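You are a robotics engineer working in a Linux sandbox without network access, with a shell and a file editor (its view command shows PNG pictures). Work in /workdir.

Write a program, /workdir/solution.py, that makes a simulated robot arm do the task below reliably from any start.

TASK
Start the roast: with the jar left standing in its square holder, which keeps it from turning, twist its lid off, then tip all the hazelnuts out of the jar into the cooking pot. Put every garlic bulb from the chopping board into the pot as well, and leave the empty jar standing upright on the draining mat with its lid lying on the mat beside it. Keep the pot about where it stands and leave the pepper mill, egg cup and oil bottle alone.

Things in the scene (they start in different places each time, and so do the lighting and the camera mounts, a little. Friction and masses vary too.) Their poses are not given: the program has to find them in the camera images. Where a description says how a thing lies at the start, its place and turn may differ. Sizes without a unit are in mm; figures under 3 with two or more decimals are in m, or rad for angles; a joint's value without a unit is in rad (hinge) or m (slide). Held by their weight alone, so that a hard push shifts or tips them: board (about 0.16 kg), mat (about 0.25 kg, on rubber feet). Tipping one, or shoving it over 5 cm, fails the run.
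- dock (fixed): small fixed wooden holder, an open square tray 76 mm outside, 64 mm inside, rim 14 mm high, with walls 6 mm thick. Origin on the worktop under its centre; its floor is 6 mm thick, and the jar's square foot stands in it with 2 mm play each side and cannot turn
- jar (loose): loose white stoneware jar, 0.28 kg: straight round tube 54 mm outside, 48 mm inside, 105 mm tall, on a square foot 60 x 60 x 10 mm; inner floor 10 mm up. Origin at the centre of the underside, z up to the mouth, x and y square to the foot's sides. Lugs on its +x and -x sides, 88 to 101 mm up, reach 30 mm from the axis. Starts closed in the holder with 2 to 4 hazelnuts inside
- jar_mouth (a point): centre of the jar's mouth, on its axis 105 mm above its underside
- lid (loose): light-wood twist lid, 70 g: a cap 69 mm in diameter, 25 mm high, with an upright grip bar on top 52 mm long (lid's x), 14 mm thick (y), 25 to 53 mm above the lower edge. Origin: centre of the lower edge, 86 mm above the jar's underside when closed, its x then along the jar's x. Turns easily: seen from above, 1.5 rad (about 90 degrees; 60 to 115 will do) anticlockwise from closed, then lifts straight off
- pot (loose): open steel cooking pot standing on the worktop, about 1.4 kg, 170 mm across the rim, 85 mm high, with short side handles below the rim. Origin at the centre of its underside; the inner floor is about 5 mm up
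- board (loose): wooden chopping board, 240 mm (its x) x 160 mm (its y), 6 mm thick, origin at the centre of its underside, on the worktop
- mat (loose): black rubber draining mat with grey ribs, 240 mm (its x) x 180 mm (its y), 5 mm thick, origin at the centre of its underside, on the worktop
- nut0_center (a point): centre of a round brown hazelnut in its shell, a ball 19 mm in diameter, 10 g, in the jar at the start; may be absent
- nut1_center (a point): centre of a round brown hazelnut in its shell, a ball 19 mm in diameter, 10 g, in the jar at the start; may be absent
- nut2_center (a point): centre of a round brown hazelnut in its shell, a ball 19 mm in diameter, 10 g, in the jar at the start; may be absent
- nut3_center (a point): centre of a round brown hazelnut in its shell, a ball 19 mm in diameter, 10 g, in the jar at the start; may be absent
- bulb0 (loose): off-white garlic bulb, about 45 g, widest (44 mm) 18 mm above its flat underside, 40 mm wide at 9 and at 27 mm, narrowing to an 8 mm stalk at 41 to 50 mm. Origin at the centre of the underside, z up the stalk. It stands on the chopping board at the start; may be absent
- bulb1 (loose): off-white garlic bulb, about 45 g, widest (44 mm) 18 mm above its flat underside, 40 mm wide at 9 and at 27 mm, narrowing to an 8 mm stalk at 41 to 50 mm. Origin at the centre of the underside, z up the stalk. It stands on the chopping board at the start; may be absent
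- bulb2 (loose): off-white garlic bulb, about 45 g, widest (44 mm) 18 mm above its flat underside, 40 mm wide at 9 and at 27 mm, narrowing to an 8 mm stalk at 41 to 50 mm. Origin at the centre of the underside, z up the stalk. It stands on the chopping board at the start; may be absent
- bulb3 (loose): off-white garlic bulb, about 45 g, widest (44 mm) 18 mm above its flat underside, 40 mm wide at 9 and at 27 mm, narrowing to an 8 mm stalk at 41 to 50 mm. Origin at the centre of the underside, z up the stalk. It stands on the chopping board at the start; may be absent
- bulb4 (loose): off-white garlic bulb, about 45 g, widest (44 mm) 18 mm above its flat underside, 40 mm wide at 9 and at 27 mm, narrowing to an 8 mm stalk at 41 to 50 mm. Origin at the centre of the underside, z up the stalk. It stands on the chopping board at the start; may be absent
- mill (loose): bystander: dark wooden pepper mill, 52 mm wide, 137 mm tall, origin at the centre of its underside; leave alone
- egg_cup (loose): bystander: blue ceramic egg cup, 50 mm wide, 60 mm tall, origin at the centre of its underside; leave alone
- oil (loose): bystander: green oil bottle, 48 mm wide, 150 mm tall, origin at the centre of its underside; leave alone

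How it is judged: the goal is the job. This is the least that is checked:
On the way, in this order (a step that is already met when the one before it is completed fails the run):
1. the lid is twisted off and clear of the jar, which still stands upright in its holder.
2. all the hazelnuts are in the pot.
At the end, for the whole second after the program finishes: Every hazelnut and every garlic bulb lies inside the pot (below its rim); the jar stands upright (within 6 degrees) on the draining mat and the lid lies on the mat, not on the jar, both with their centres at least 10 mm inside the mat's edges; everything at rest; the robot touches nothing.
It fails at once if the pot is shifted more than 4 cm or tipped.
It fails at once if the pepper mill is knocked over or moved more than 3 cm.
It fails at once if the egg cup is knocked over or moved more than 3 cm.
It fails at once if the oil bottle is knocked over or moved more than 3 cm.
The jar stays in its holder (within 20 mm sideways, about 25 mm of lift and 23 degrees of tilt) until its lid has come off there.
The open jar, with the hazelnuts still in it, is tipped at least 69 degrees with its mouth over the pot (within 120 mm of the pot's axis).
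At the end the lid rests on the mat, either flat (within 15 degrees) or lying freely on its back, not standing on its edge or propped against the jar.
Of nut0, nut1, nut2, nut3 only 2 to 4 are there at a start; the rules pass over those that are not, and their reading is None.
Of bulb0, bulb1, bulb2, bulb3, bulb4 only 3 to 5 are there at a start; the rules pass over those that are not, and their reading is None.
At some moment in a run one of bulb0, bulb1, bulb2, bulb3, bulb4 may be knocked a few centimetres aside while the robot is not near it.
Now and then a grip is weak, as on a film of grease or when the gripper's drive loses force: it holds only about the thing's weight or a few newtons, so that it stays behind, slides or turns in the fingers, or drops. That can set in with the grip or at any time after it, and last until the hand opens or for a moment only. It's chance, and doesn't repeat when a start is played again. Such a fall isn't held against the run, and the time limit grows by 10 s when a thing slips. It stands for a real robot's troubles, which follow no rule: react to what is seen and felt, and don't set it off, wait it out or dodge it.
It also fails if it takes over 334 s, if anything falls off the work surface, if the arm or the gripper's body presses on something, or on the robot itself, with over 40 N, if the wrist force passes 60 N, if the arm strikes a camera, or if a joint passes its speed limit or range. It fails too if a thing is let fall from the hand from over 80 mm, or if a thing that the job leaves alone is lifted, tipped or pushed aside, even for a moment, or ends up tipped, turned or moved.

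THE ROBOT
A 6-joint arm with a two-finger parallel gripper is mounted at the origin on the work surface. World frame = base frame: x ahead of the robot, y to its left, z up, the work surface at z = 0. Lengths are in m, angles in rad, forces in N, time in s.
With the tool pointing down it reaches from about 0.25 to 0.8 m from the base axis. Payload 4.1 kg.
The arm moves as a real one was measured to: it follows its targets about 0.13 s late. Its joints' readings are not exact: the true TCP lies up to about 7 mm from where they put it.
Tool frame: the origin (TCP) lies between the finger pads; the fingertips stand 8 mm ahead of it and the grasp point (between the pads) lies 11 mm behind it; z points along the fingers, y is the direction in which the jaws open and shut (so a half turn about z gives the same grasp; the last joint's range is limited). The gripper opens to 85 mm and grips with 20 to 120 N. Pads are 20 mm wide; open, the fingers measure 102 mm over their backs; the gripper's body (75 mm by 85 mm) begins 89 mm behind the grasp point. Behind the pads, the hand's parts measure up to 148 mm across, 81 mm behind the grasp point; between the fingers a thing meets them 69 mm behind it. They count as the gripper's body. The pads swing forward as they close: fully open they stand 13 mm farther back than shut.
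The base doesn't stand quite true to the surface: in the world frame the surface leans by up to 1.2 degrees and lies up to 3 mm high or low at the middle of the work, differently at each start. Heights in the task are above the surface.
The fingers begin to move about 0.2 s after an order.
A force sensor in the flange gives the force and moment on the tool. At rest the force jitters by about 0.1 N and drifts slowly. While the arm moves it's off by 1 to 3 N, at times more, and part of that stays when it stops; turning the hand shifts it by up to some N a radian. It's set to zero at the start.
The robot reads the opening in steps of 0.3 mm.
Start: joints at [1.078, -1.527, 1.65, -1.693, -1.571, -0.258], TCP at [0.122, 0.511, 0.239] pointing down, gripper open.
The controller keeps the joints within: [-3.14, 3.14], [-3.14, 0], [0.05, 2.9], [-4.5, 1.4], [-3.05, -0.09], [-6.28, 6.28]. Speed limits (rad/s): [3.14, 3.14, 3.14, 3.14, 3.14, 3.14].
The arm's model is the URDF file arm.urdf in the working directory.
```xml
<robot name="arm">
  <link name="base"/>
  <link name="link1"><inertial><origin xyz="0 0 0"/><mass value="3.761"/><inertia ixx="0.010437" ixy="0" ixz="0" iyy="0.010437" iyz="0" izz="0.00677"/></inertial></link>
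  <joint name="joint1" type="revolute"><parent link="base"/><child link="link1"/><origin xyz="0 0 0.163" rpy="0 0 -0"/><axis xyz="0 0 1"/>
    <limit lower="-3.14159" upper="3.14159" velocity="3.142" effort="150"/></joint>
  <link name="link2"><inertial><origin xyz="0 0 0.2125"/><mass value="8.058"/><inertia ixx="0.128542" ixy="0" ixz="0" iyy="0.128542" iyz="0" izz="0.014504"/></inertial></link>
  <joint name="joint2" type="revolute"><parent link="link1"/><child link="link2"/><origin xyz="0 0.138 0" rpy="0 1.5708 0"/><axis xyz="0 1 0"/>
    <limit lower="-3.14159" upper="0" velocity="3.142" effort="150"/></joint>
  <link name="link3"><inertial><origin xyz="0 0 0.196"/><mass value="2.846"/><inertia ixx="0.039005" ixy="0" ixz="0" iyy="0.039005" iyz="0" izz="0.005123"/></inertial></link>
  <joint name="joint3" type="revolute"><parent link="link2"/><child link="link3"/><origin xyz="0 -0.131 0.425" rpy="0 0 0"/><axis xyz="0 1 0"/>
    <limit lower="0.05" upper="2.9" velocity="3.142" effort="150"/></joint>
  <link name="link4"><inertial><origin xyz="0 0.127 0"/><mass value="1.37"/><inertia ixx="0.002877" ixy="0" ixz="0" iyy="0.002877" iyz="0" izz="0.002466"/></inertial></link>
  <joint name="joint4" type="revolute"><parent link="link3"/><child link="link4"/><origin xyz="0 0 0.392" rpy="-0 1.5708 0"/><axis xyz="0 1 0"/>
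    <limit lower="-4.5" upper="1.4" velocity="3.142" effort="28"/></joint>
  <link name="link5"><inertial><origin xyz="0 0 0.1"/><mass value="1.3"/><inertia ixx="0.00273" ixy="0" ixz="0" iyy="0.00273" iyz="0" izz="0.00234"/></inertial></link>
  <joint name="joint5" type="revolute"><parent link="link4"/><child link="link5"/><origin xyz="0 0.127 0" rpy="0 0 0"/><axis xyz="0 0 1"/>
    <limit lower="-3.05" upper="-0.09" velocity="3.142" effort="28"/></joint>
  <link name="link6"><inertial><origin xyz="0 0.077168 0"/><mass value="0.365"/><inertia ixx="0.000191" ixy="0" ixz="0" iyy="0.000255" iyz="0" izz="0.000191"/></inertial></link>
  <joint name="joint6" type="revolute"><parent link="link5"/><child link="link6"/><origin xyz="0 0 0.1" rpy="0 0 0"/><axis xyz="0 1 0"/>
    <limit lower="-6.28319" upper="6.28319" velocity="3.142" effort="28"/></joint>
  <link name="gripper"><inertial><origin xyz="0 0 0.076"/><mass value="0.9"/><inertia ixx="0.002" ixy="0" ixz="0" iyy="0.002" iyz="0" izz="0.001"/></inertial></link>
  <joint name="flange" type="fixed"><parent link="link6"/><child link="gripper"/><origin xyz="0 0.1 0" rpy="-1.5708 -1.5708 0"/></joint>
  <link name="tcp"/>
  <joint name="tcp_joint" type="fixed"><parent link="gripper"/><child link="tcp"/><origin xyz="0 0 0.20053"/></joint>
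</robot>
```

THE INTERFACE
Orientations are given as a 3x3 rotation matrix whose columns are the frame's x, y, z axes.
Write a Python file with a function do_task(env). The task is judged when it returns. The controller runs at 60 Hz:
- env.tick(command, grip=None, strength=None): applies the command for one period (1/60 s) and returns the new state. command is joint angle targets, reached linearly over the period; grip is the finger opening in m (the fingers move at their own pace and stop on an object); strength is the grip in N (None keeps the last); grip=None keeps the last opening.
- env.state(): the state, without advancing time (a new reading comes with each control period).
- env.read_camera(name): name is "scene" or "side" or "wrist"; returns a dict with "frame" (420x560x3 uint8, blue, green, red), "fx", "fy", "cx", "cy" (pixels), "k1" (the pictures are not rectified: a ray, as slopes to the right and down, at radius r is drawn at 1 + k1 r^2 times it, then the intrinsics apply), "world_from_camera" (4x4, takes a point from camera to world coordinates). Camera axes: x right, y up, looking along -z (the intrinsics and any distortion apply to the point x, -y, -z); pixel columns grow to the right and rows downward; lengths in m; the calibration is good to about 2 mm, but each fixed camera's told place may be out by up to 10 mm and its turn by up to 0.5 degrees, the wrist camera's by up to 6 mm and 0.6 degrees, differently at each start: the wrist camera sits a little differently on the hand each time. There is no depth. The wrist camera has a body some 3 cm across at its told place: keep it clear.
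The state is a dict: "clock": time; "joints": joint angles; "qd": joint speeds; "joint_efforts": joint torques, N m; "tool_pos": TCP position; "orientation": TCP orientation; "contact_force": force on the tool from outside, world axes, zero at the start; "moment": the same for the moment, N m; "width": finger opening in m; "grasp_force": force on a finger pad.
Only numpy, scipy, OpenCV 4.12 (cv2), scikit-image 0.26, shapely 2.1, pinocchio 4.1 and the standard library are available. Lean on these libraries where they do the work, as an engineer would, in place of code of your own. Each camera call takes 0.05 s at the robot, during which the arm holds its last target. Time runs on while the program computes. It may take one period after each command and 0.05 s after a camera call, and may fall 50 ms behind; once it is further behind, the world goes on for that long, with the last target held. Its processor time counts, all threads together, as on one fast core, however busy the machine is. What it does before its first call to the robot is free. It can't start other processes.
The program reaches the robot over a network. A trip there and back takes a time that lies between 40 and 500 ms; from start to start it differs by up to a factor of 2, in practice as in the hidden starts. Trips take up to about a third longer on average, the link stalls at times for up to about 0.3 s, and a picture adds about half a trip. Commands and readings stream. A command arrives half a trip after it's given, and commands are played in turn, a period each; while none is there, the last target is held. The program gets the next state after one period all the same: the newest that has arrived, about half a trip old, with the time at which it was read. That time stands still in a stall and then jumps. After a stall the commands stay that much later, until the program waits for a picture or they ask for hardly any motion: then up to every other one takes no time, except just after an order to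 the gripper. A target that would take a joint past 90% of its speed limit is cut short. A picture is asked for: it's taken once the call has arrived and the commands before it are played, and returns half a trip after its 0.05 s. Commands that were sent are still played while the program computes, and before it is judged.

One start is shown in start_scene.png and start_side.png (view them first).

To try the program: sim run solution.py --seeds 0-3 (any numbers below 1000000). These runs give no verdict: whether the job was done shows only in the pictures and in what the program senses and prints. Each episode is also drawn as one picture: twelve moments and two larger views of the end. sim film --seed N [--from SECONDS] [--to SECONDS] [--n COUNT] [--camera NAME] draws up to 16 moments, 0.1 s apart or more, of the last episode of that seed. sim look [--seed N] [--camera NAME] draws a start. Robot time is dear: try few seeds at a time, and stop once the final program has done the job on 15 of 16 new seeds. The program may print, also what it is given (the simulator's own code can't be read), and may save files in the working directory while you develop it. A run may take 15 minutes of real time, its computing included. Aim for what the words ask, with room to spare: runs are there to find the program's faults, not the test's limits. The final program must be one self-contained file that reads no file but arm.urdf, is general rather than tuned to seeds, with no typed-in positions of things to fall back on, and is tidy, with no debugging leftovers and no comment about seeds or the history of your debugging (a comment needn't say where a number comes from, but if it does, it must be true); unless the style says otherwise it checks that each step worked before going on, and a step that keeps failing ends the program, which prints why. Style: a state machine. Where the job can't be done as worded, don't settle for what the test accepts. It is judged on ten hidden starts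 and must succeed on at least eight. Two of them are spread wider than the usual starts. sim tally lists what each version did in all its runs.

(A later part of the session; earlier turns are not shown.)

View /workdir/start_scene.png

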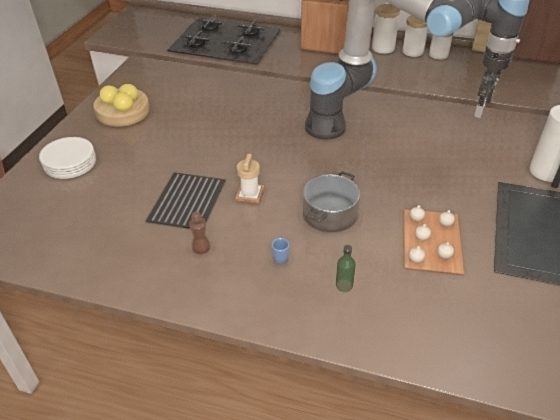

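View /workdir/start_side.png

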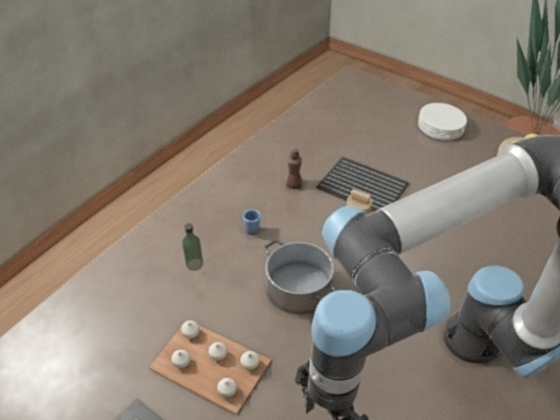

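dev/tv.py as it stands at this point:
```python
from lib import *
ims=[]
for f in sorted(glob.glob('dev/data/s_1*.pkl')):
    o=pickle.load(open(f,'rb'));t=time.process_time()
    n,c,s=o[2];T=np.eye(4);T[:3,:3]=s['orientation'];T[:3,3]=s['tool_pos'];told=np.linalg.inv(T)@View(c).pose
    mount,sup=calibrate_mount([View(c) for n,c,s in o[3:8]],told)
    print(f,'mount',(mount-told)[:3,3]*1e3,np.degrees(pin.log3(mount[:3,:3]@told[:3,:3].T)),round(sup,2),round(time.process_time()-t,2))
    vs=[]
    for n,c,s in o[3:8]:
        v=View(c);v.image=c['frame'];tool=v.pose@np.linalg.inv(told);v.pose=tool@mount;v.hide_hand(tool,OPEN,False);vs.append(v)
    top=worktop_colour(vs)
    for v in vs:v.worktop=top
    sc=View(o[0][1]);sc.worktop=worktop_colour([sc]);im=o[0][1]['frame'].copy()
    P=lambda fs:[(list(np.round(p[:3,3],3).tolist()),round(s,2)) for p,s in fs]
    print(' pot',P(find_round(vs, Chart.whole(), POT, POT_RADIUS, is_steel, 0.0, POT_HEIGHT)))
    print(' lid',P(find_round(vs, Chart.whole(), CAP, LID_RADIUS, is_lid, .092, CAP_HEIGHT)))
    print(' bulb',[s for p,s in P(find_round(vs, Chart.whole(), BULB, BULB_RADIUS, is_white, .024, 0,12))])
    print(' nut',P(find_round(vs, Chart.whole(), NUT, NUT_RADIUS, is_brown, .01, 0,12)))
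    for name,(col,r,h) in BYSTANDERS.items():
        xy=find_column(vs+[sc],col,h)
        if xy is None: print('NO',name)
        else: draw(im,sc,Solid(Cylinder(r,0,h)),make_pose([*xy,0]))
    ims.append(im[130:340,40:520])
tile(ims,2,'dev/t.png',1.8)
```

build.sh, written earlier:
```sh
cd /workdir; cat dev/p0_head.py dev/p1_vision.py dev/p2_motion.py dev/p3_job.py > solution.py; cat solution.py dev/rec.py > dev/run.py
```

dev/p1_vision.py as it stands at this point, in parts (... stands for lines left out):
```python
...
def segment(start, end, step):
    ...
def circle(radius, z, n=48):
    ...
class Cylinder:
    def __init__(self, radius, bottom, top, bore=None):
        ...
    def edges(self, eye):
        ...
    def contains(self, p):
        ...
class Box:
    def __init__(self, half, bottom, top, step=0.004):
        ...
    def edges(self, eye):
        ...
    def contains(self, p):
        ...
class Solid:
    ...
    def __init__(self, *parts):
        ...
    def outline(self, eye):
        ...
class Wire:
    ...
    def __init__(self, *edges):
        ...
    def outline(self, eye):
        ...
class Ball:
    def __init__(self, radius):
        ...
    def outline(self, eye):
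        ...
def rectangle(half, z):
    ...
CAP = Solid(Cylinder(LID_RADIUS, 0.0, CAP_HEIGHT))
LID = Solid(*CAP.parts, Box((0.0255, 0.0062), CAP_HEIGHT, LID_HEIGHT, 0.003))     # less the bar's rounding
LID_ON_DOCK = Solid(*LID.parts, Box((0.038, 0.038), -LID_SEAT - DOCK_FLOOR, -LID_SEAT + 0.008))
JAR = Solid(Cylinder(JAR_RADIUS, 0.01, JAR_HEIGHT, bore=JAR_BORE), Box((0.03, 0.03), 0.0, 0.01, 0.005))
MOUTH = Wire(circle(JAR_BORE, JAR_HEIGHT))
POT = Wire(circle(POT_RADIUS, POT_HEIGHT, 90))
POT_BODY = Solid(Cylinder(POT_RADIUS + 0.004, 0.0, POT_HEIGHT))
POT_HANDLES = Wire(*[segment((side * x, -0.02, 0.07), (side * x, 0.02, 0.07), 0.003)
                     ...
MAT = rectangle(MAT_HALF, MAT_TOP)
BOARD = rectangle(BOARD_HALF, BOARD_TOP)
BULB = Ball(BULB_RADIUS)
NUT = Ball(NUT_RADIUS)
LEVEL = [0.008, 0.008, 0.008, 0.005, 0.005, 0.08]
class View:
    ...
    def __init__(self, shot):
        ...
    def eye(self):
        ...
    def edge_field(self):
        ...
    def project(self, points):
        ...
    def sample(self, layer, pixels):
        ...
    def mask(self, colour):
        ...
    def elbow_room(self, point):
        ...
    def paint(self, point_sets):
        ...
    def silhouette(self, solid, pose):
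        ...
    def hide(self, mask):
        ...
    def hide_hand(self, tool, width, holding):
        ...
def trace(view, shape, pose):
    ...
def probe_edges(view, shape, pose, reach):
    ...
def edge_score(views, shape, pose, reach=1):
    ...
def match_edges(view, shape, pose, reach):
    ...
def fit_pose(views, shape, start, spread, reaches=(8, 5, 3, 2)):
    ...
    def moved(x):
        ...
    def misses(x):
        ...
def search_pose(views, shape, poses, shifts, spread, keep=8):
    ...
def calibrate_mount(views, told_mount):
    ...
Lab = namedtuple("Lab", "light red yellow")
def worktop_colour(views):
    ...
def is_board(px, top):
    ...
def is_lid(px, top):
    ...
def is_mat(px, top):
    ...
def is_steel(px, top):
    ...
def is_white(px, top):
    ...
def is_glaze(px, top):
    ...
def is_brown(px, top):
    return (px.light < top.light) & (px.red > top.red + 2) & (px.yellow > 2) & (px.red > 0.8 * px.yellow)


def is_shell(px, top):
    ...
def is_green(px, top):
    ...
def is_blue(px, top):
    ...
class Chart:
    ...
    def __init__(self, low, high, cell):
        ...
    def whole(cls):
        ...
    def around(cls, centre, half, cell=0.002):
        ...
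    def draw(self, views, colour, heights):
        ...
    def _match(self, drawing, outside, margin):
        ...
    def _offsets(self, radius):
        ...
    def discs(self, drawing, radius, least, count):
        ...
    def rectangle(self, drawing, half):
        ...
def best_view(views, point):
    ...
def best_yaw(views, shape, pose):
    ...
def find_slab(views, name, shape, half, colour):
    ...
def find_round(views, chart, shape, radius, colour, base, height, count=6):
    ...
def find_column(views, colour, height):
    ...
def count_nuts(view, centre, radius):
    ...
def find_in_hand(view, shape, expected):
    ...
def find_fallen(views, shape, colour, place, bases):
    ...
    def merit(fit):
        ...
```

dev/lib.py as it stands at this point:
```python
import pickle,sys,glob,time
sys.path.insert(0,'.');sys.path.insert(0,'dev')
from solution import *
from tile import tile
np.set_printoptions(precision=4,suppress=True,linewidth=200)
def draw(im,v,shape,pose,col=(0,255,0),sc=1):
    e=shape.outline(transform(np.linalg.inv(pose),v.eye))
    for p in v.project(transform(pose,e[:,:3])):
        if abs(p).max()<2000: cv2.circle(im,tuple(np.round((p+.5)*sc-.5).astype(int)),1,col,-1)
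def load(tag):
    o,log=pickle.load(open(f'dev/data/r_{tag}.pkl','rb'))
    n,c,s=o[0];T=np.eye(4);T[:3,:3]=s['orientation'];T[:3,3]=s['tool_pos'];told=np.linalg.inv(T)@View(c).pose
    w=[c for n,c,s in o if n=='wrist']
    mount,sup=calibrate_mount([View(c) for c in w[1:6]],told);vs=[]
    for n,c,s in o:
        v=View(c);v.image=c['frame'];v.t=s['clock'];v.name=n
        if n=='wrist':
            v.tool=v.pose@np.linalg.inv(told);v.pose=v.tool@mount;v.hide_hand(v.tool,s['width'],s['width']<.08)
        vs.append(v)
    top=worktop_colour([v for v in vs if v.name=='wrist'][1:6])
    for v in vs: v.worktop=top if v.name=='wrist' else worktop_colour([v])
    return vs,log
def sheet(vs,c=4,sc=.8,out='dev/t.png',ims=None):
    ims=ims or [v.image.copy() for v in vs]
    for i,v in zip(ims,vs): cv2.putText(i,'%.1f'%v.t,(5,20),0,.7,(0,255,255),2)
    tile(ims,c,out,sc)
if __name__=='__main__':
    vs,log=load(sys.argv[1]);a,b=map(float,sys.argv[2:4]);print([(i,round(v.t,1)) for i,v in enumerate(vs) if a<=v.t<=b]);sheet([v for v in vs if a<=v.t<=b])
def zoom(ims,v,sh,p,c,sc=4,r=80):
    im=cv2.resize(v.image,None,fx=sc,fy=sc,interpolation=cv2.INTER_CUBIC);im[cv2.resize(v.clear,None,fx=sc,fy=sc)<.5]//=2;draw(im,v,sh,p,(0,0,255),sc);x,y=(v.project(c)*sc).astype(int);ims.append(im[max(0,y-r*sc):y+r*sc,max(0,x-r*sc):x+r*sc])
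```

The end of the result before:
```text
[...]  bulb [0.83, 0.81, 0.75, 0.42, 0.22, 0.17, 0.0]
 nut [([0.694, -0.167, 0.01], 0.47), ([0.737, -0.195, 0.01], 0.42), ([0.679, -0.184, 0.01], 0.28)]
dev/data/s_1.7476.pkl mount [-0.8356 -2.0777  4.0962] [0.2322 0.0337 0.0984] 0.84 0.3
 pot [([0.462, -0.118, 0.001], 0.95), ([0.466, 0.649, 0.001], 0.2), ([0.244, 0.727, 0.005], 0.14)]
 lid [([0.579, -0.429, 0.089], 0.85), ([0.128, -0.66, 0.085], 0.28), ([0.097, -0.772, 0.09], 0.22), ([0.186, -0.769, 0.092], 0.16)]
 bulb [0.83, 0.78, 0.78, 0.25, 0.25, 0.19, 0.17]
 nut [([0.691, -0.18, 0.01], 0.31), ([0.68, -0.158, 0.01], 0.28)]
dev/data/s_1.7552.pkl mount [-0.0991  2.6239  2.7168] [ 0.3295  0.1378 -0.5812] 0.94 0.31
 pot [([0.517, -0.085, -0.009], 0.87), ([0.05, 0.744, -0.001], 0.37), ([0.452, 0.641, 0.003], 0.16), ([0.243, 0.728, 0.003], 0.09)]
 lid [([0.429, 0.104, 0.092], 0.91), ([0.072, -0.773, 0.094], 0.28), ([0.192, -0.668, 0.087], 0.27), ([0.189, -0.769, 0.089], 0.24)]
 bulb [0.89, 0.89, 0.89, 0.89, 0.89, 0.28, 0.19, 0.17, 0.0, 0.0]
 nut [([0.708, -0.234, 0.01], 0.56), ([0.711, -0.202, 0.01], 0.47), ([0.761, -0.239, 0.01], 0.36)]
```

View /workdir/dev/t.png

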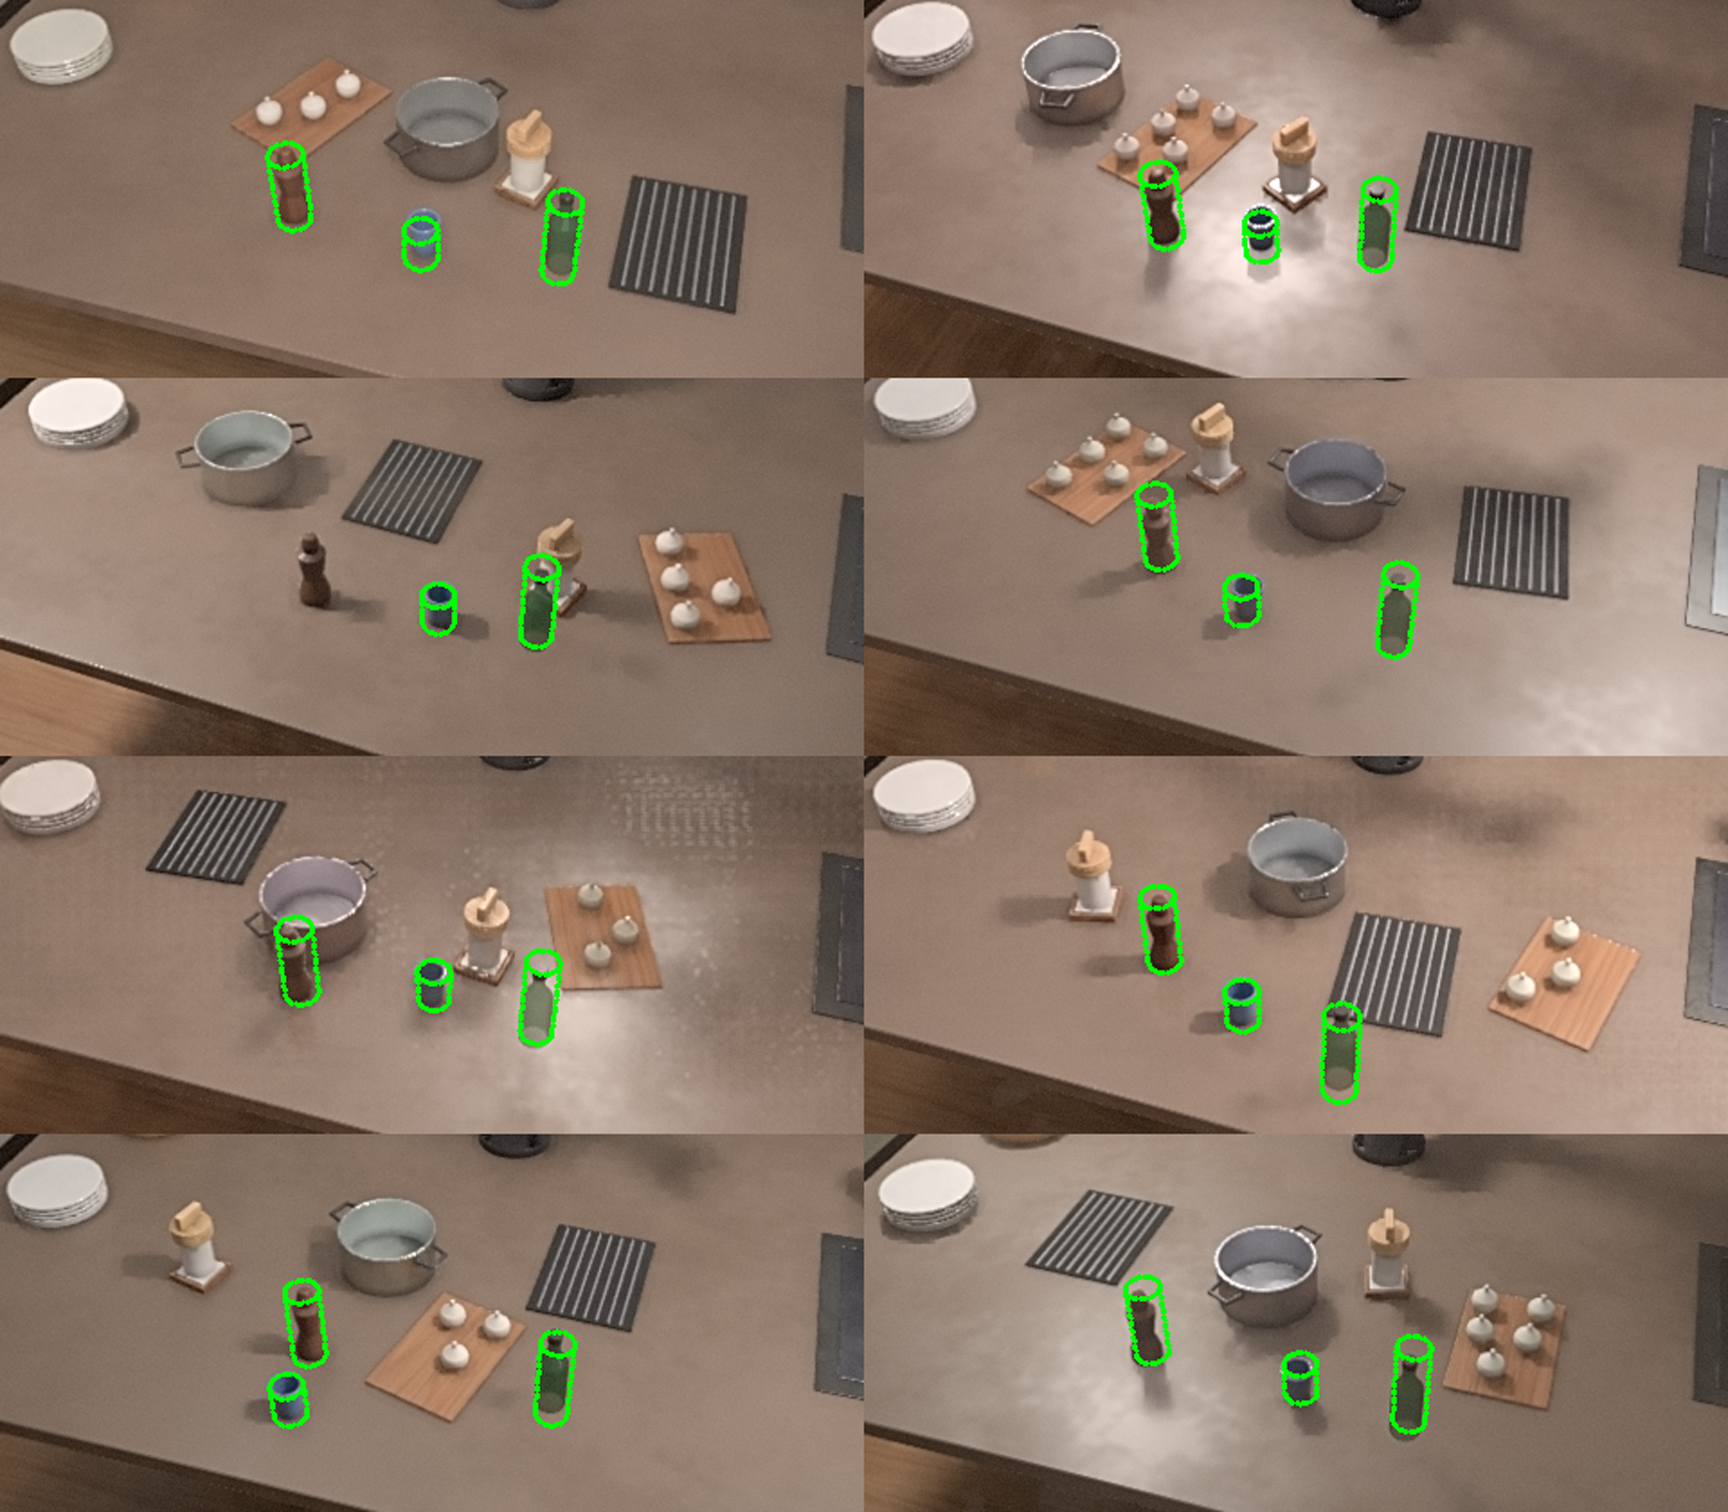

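```bash
cd /workdir; python - <<'E'
s=open('dev/p1_vision.py').read()
s=s.replace("    return (px.light < top.light) & (px.red > top.red + 2) & (px.yellow > 2) & (px.red > 0.8 * px.yellow)",
"""    return ((px.light < top.light) & (px.red * top.light > 1.45 * top.red * px.light) & (px.yellow > 2)
            & (px.red * top.yellow > 1.15 * top.red * px.yellow))""")
open('dev/p1_vision.py','w').write(s)
E
sh dev/build.sh; python dev/tv.py | grep -E "NO|nut"; sim run dev/run.py --seeds 0-1
```

View /workdir/dev/t.png

```text
 nut [([0.494, -0.334, 0.01], 0.67), ([0.377, -0.215, 0.01], 0.5), ([0.459, -0.266, 0.01], 0.5), ([0.596, -0.253, 0.01], 0.47), ([0.384, -0.233, 0.01], 0.44), ([0.496, -0.363, 0.01], 0.36), ([0.696, -0.194, 0.01], 0.36), ([0.353, -0.273, 0.01], 0.33), ([0.349, -0.303, 0.01], 0.31), ([0.555, -0.352, 0.01], 0.31), ([0.366, -0.31, 0.01], 0.31), ([0.372, -0.279, 0.01], 0.11)]
 nut []
 nut [([0.718, -0.187, 0.01], 0.33), ([0.705, -0.173, 0.01], 0.28), ([0.727, -0.153, 0.01], 0.17)]
 nut [([0.437, -0.159, 0.01], 0.69), ([0.546, -0.453, 0.01], 0.67), ([0.418, -0.216, 0.01], 0.67), ([0.432, -0.437, 0.01], 0.58), ([0.468, -0.407, 0.01], 0.56), ([0.553, -0.384, 0.01], 0.5), ([0.552, -0.425, 0.01], 0.5), ([0.507, -0.452, 0.01], 0.47), ([0.465, -0.346, 0.01], 0.47), ([0.587, -0.481, 0.01], 0.31), ([0.453, -0.351, 0.01], 0.31), ([0.667, -0.193, 0.01], 0.25)]
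 nut [([0.742, -0.142, 0.01], 0.42), ([0.748, -0.174, 0.01], 0.36)]
 nut [([0.679, -0.177, 0.01], 0.28)]
 nut []
 nut [([0.544, 0.384, 0.01], 0.61), ([0.707, -0.234, 0.01], 0.5), ([0.71, -0.202, 0.01], 0.47), ([0.46, 0.137, 0.01], 0.36)]
seed 0: ran (132.47 s, 2.29 s of it while the program computed)
  peaks (forces smoothed over 0.04 s; joint_speed as a share of its limit): {'wrist_N': 32.1, 'joint_speed': 0.61}
  printed:
    [ 39.8 s] 3 hazelnuts in the jar
    [ 64.9 s] PLACE_JAR failed: a move is out of reach
    [ 67.2 s] 0 hazelnuts in the jar
    [ 69.4 s] 3 hazelnuts in the pot
    [ 86.3 s] the bulb is not where it was last seen
    [111.2 s] PUT_IN_POT failed: the hand met something in its way
    [116.1 s] PUT_IN_POT failed: the hand met something in its way
    [121.2 s] PUT_IN_POT failed: the hand met something in its way
    [126.1 s] PUT_IN_POT failed: the hand met something in its way
    [131.0 s] PUT_IN_POT failed: the hand met something in its way
    [131.0 s] giving up: PUT_IN_POT keeps failing
    tag 785750 survey@0 find_lid@17 grip_lid@19 twist_lid@23 lift_lid@26 place_lid@27 find_lid@36 find_jar@38 grip_jar@40 pour@46 place_jar@58 find_jar@65 check_pot@67 pick_piece@69 put_in_pot@75 check_pot@82 pick_piece@83 pick_piece@86 put_in_pot@91 check_pot@97 pick_piece@98 put_in_pot@104 put_in_pot@111 put_in_pot@116 put_in_pot@121 put_in_pot@126
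seed 1: ran (153.82 s, 6.03 s of it while the program computed)
  peaks (forces smoothed over 0.04 s; joint_speed as a share of its limit): {'wrist_N': 13.99, 'joint_speed': 0.62}
  printed:
    [ 44.8 s] found the lid, leaning 177 degrees
    [ 49.1 s] 1 hazelnuts in the jar
    [ 82.9 s] found the jar, leaning 18 degrees
    [102.5 s] 0 hazelnuts in the jar
    [104.5 s] 2 hazelnuts in the pot
    [106.9 s] the bulb is not where it was last seen
    [152.3 s] done
    tag 861769 survey@0 find_lid@18 grip_lid@21 twist_lid@26 lift_lid@29 place_lid@30 find_lid@40 find_jar@45 grip_jar@49 pour@55 place_jar@69 find_jar@77 grip_jar@83 place_jar@92 find_jar@100 check_pot@103 pick_piece@104 pick_piece@107 put_in_pot@112 check_pot@117 pick_piece@118 put_in_pot@124 check_pot@128 pick_piece@130 put_in_pot@136 check_pot@140 pick_piece@142 inspect@142
seed 0 drawn, picture: /workdir/pics/film_22_0.png
seed 1 drawn, picture: /workdir/pics/film_22_1.png
2 run
```

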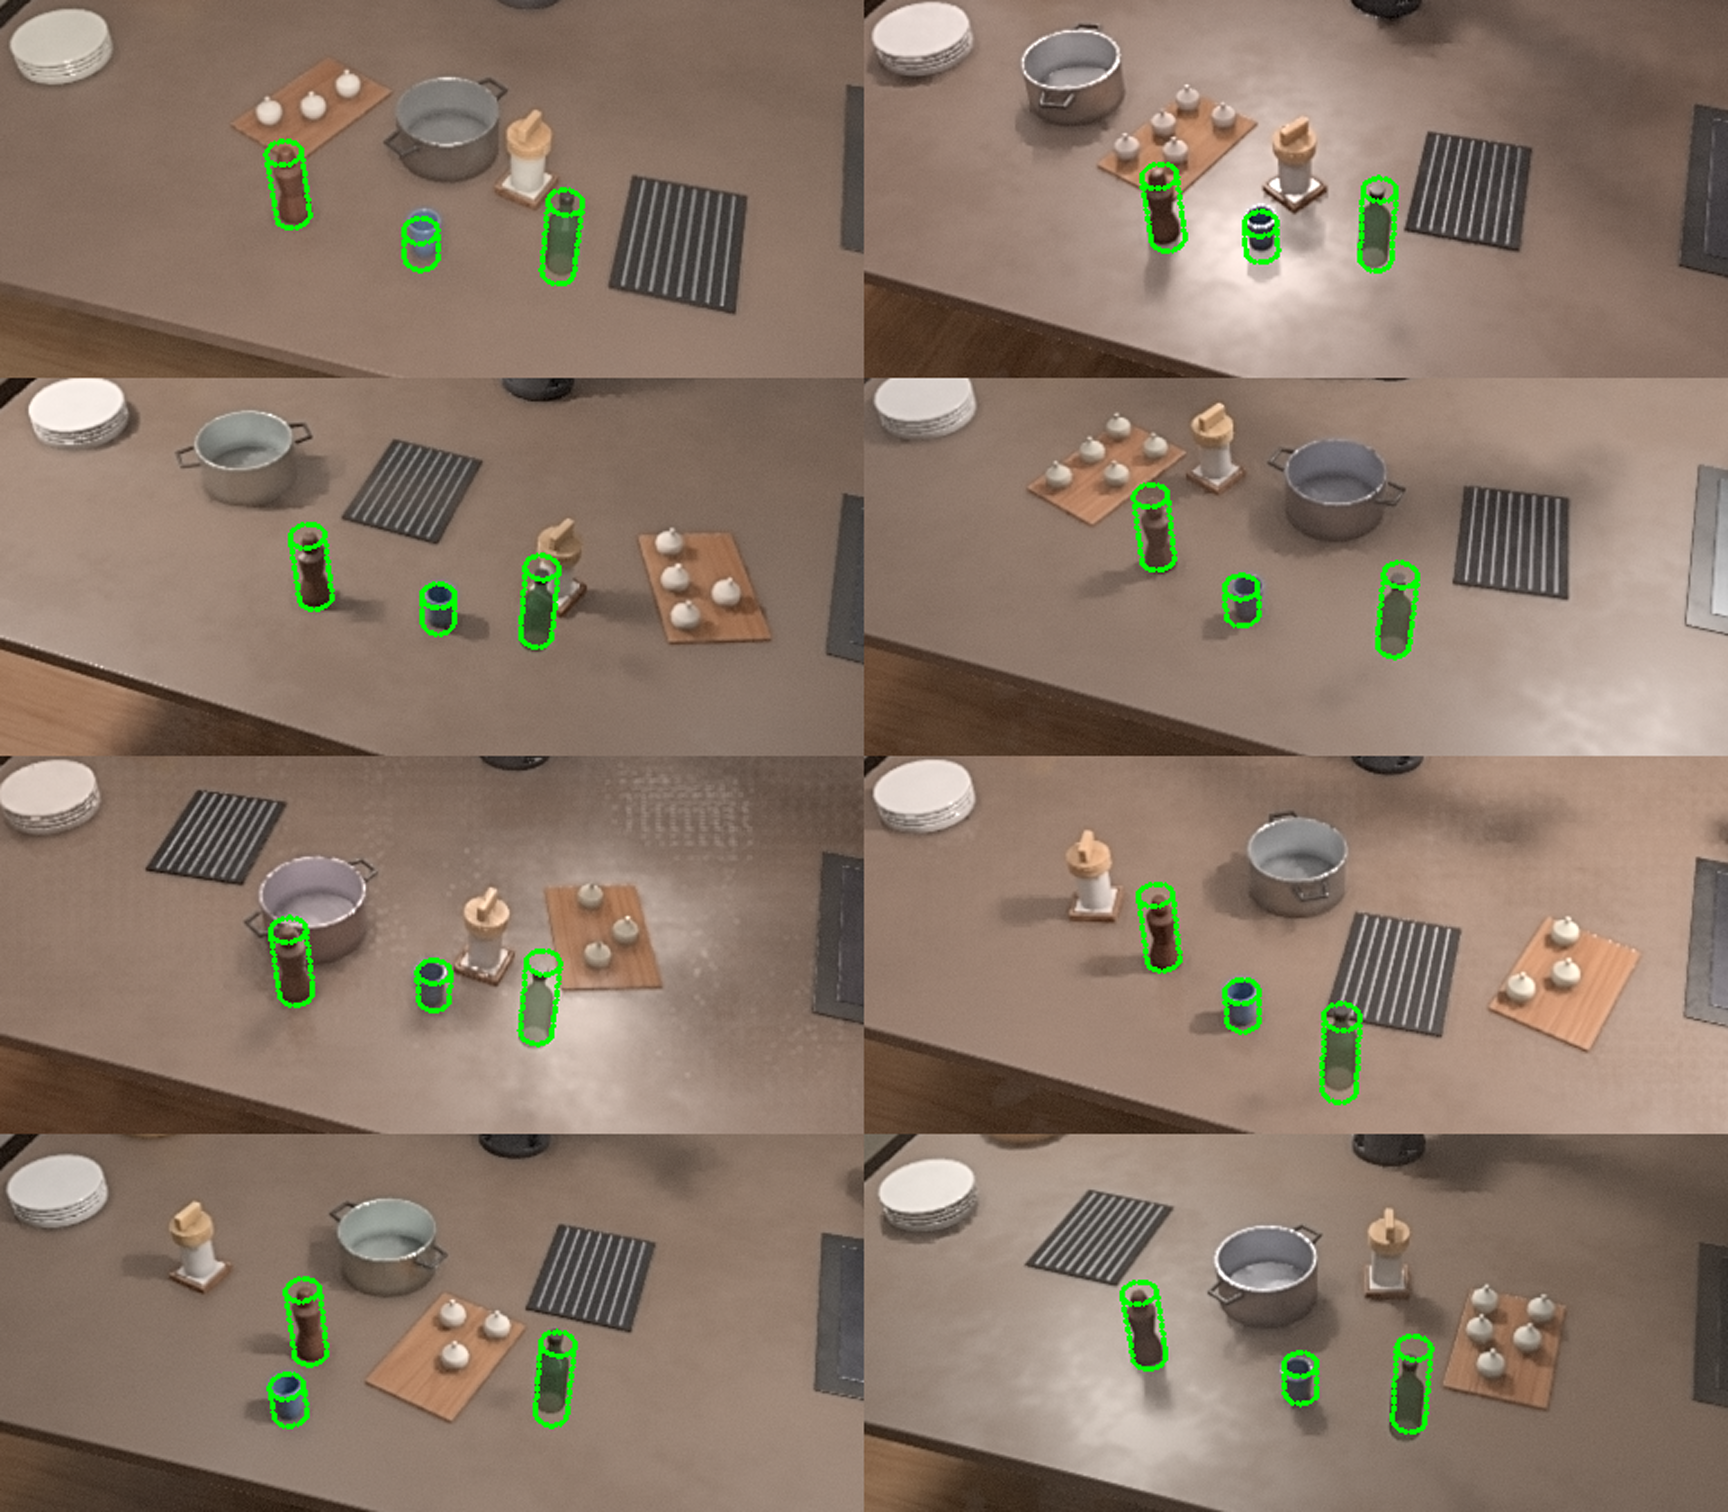

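```bash
cd /workdir; python - <<'E'
s=open('dev/lib.py').read()
i=s.index("if __name__");j=s.index("def zoom")
open('dev/lib.py','w').write(s[:i]+s[j:]+s[i:j])
E
python dev/lib.py 785750 56 200; cp dev/t.png dev/t2.png; python dev/lib.py 861769 30 108
```

View /workdir/dev/t2.png

View /workdir/dev/t.png

```text
[(21, 60.6), (22, 67.2), (23, 69.4), (24, 72.3), (25, 83.1), (26, 86.2), (27, 87.6), (28, 98.4), (29, 101.4)]
[(12, 34.0), (13, 41.4), (14, 43.3), (15, 44.8), (16, 49.1), (17, 51.4), (18, 54.9), (19, 58.1), (20, 60.2), (21, 62.2), (22, 65.5), (23, 71.5), (24, 79.7), (25, 81.4), (26, 82.9), (27, 88.0), (28, 91.5), (29, 94.0), (30, 102.5), (31, 104.5), (32, 106.9)]
```

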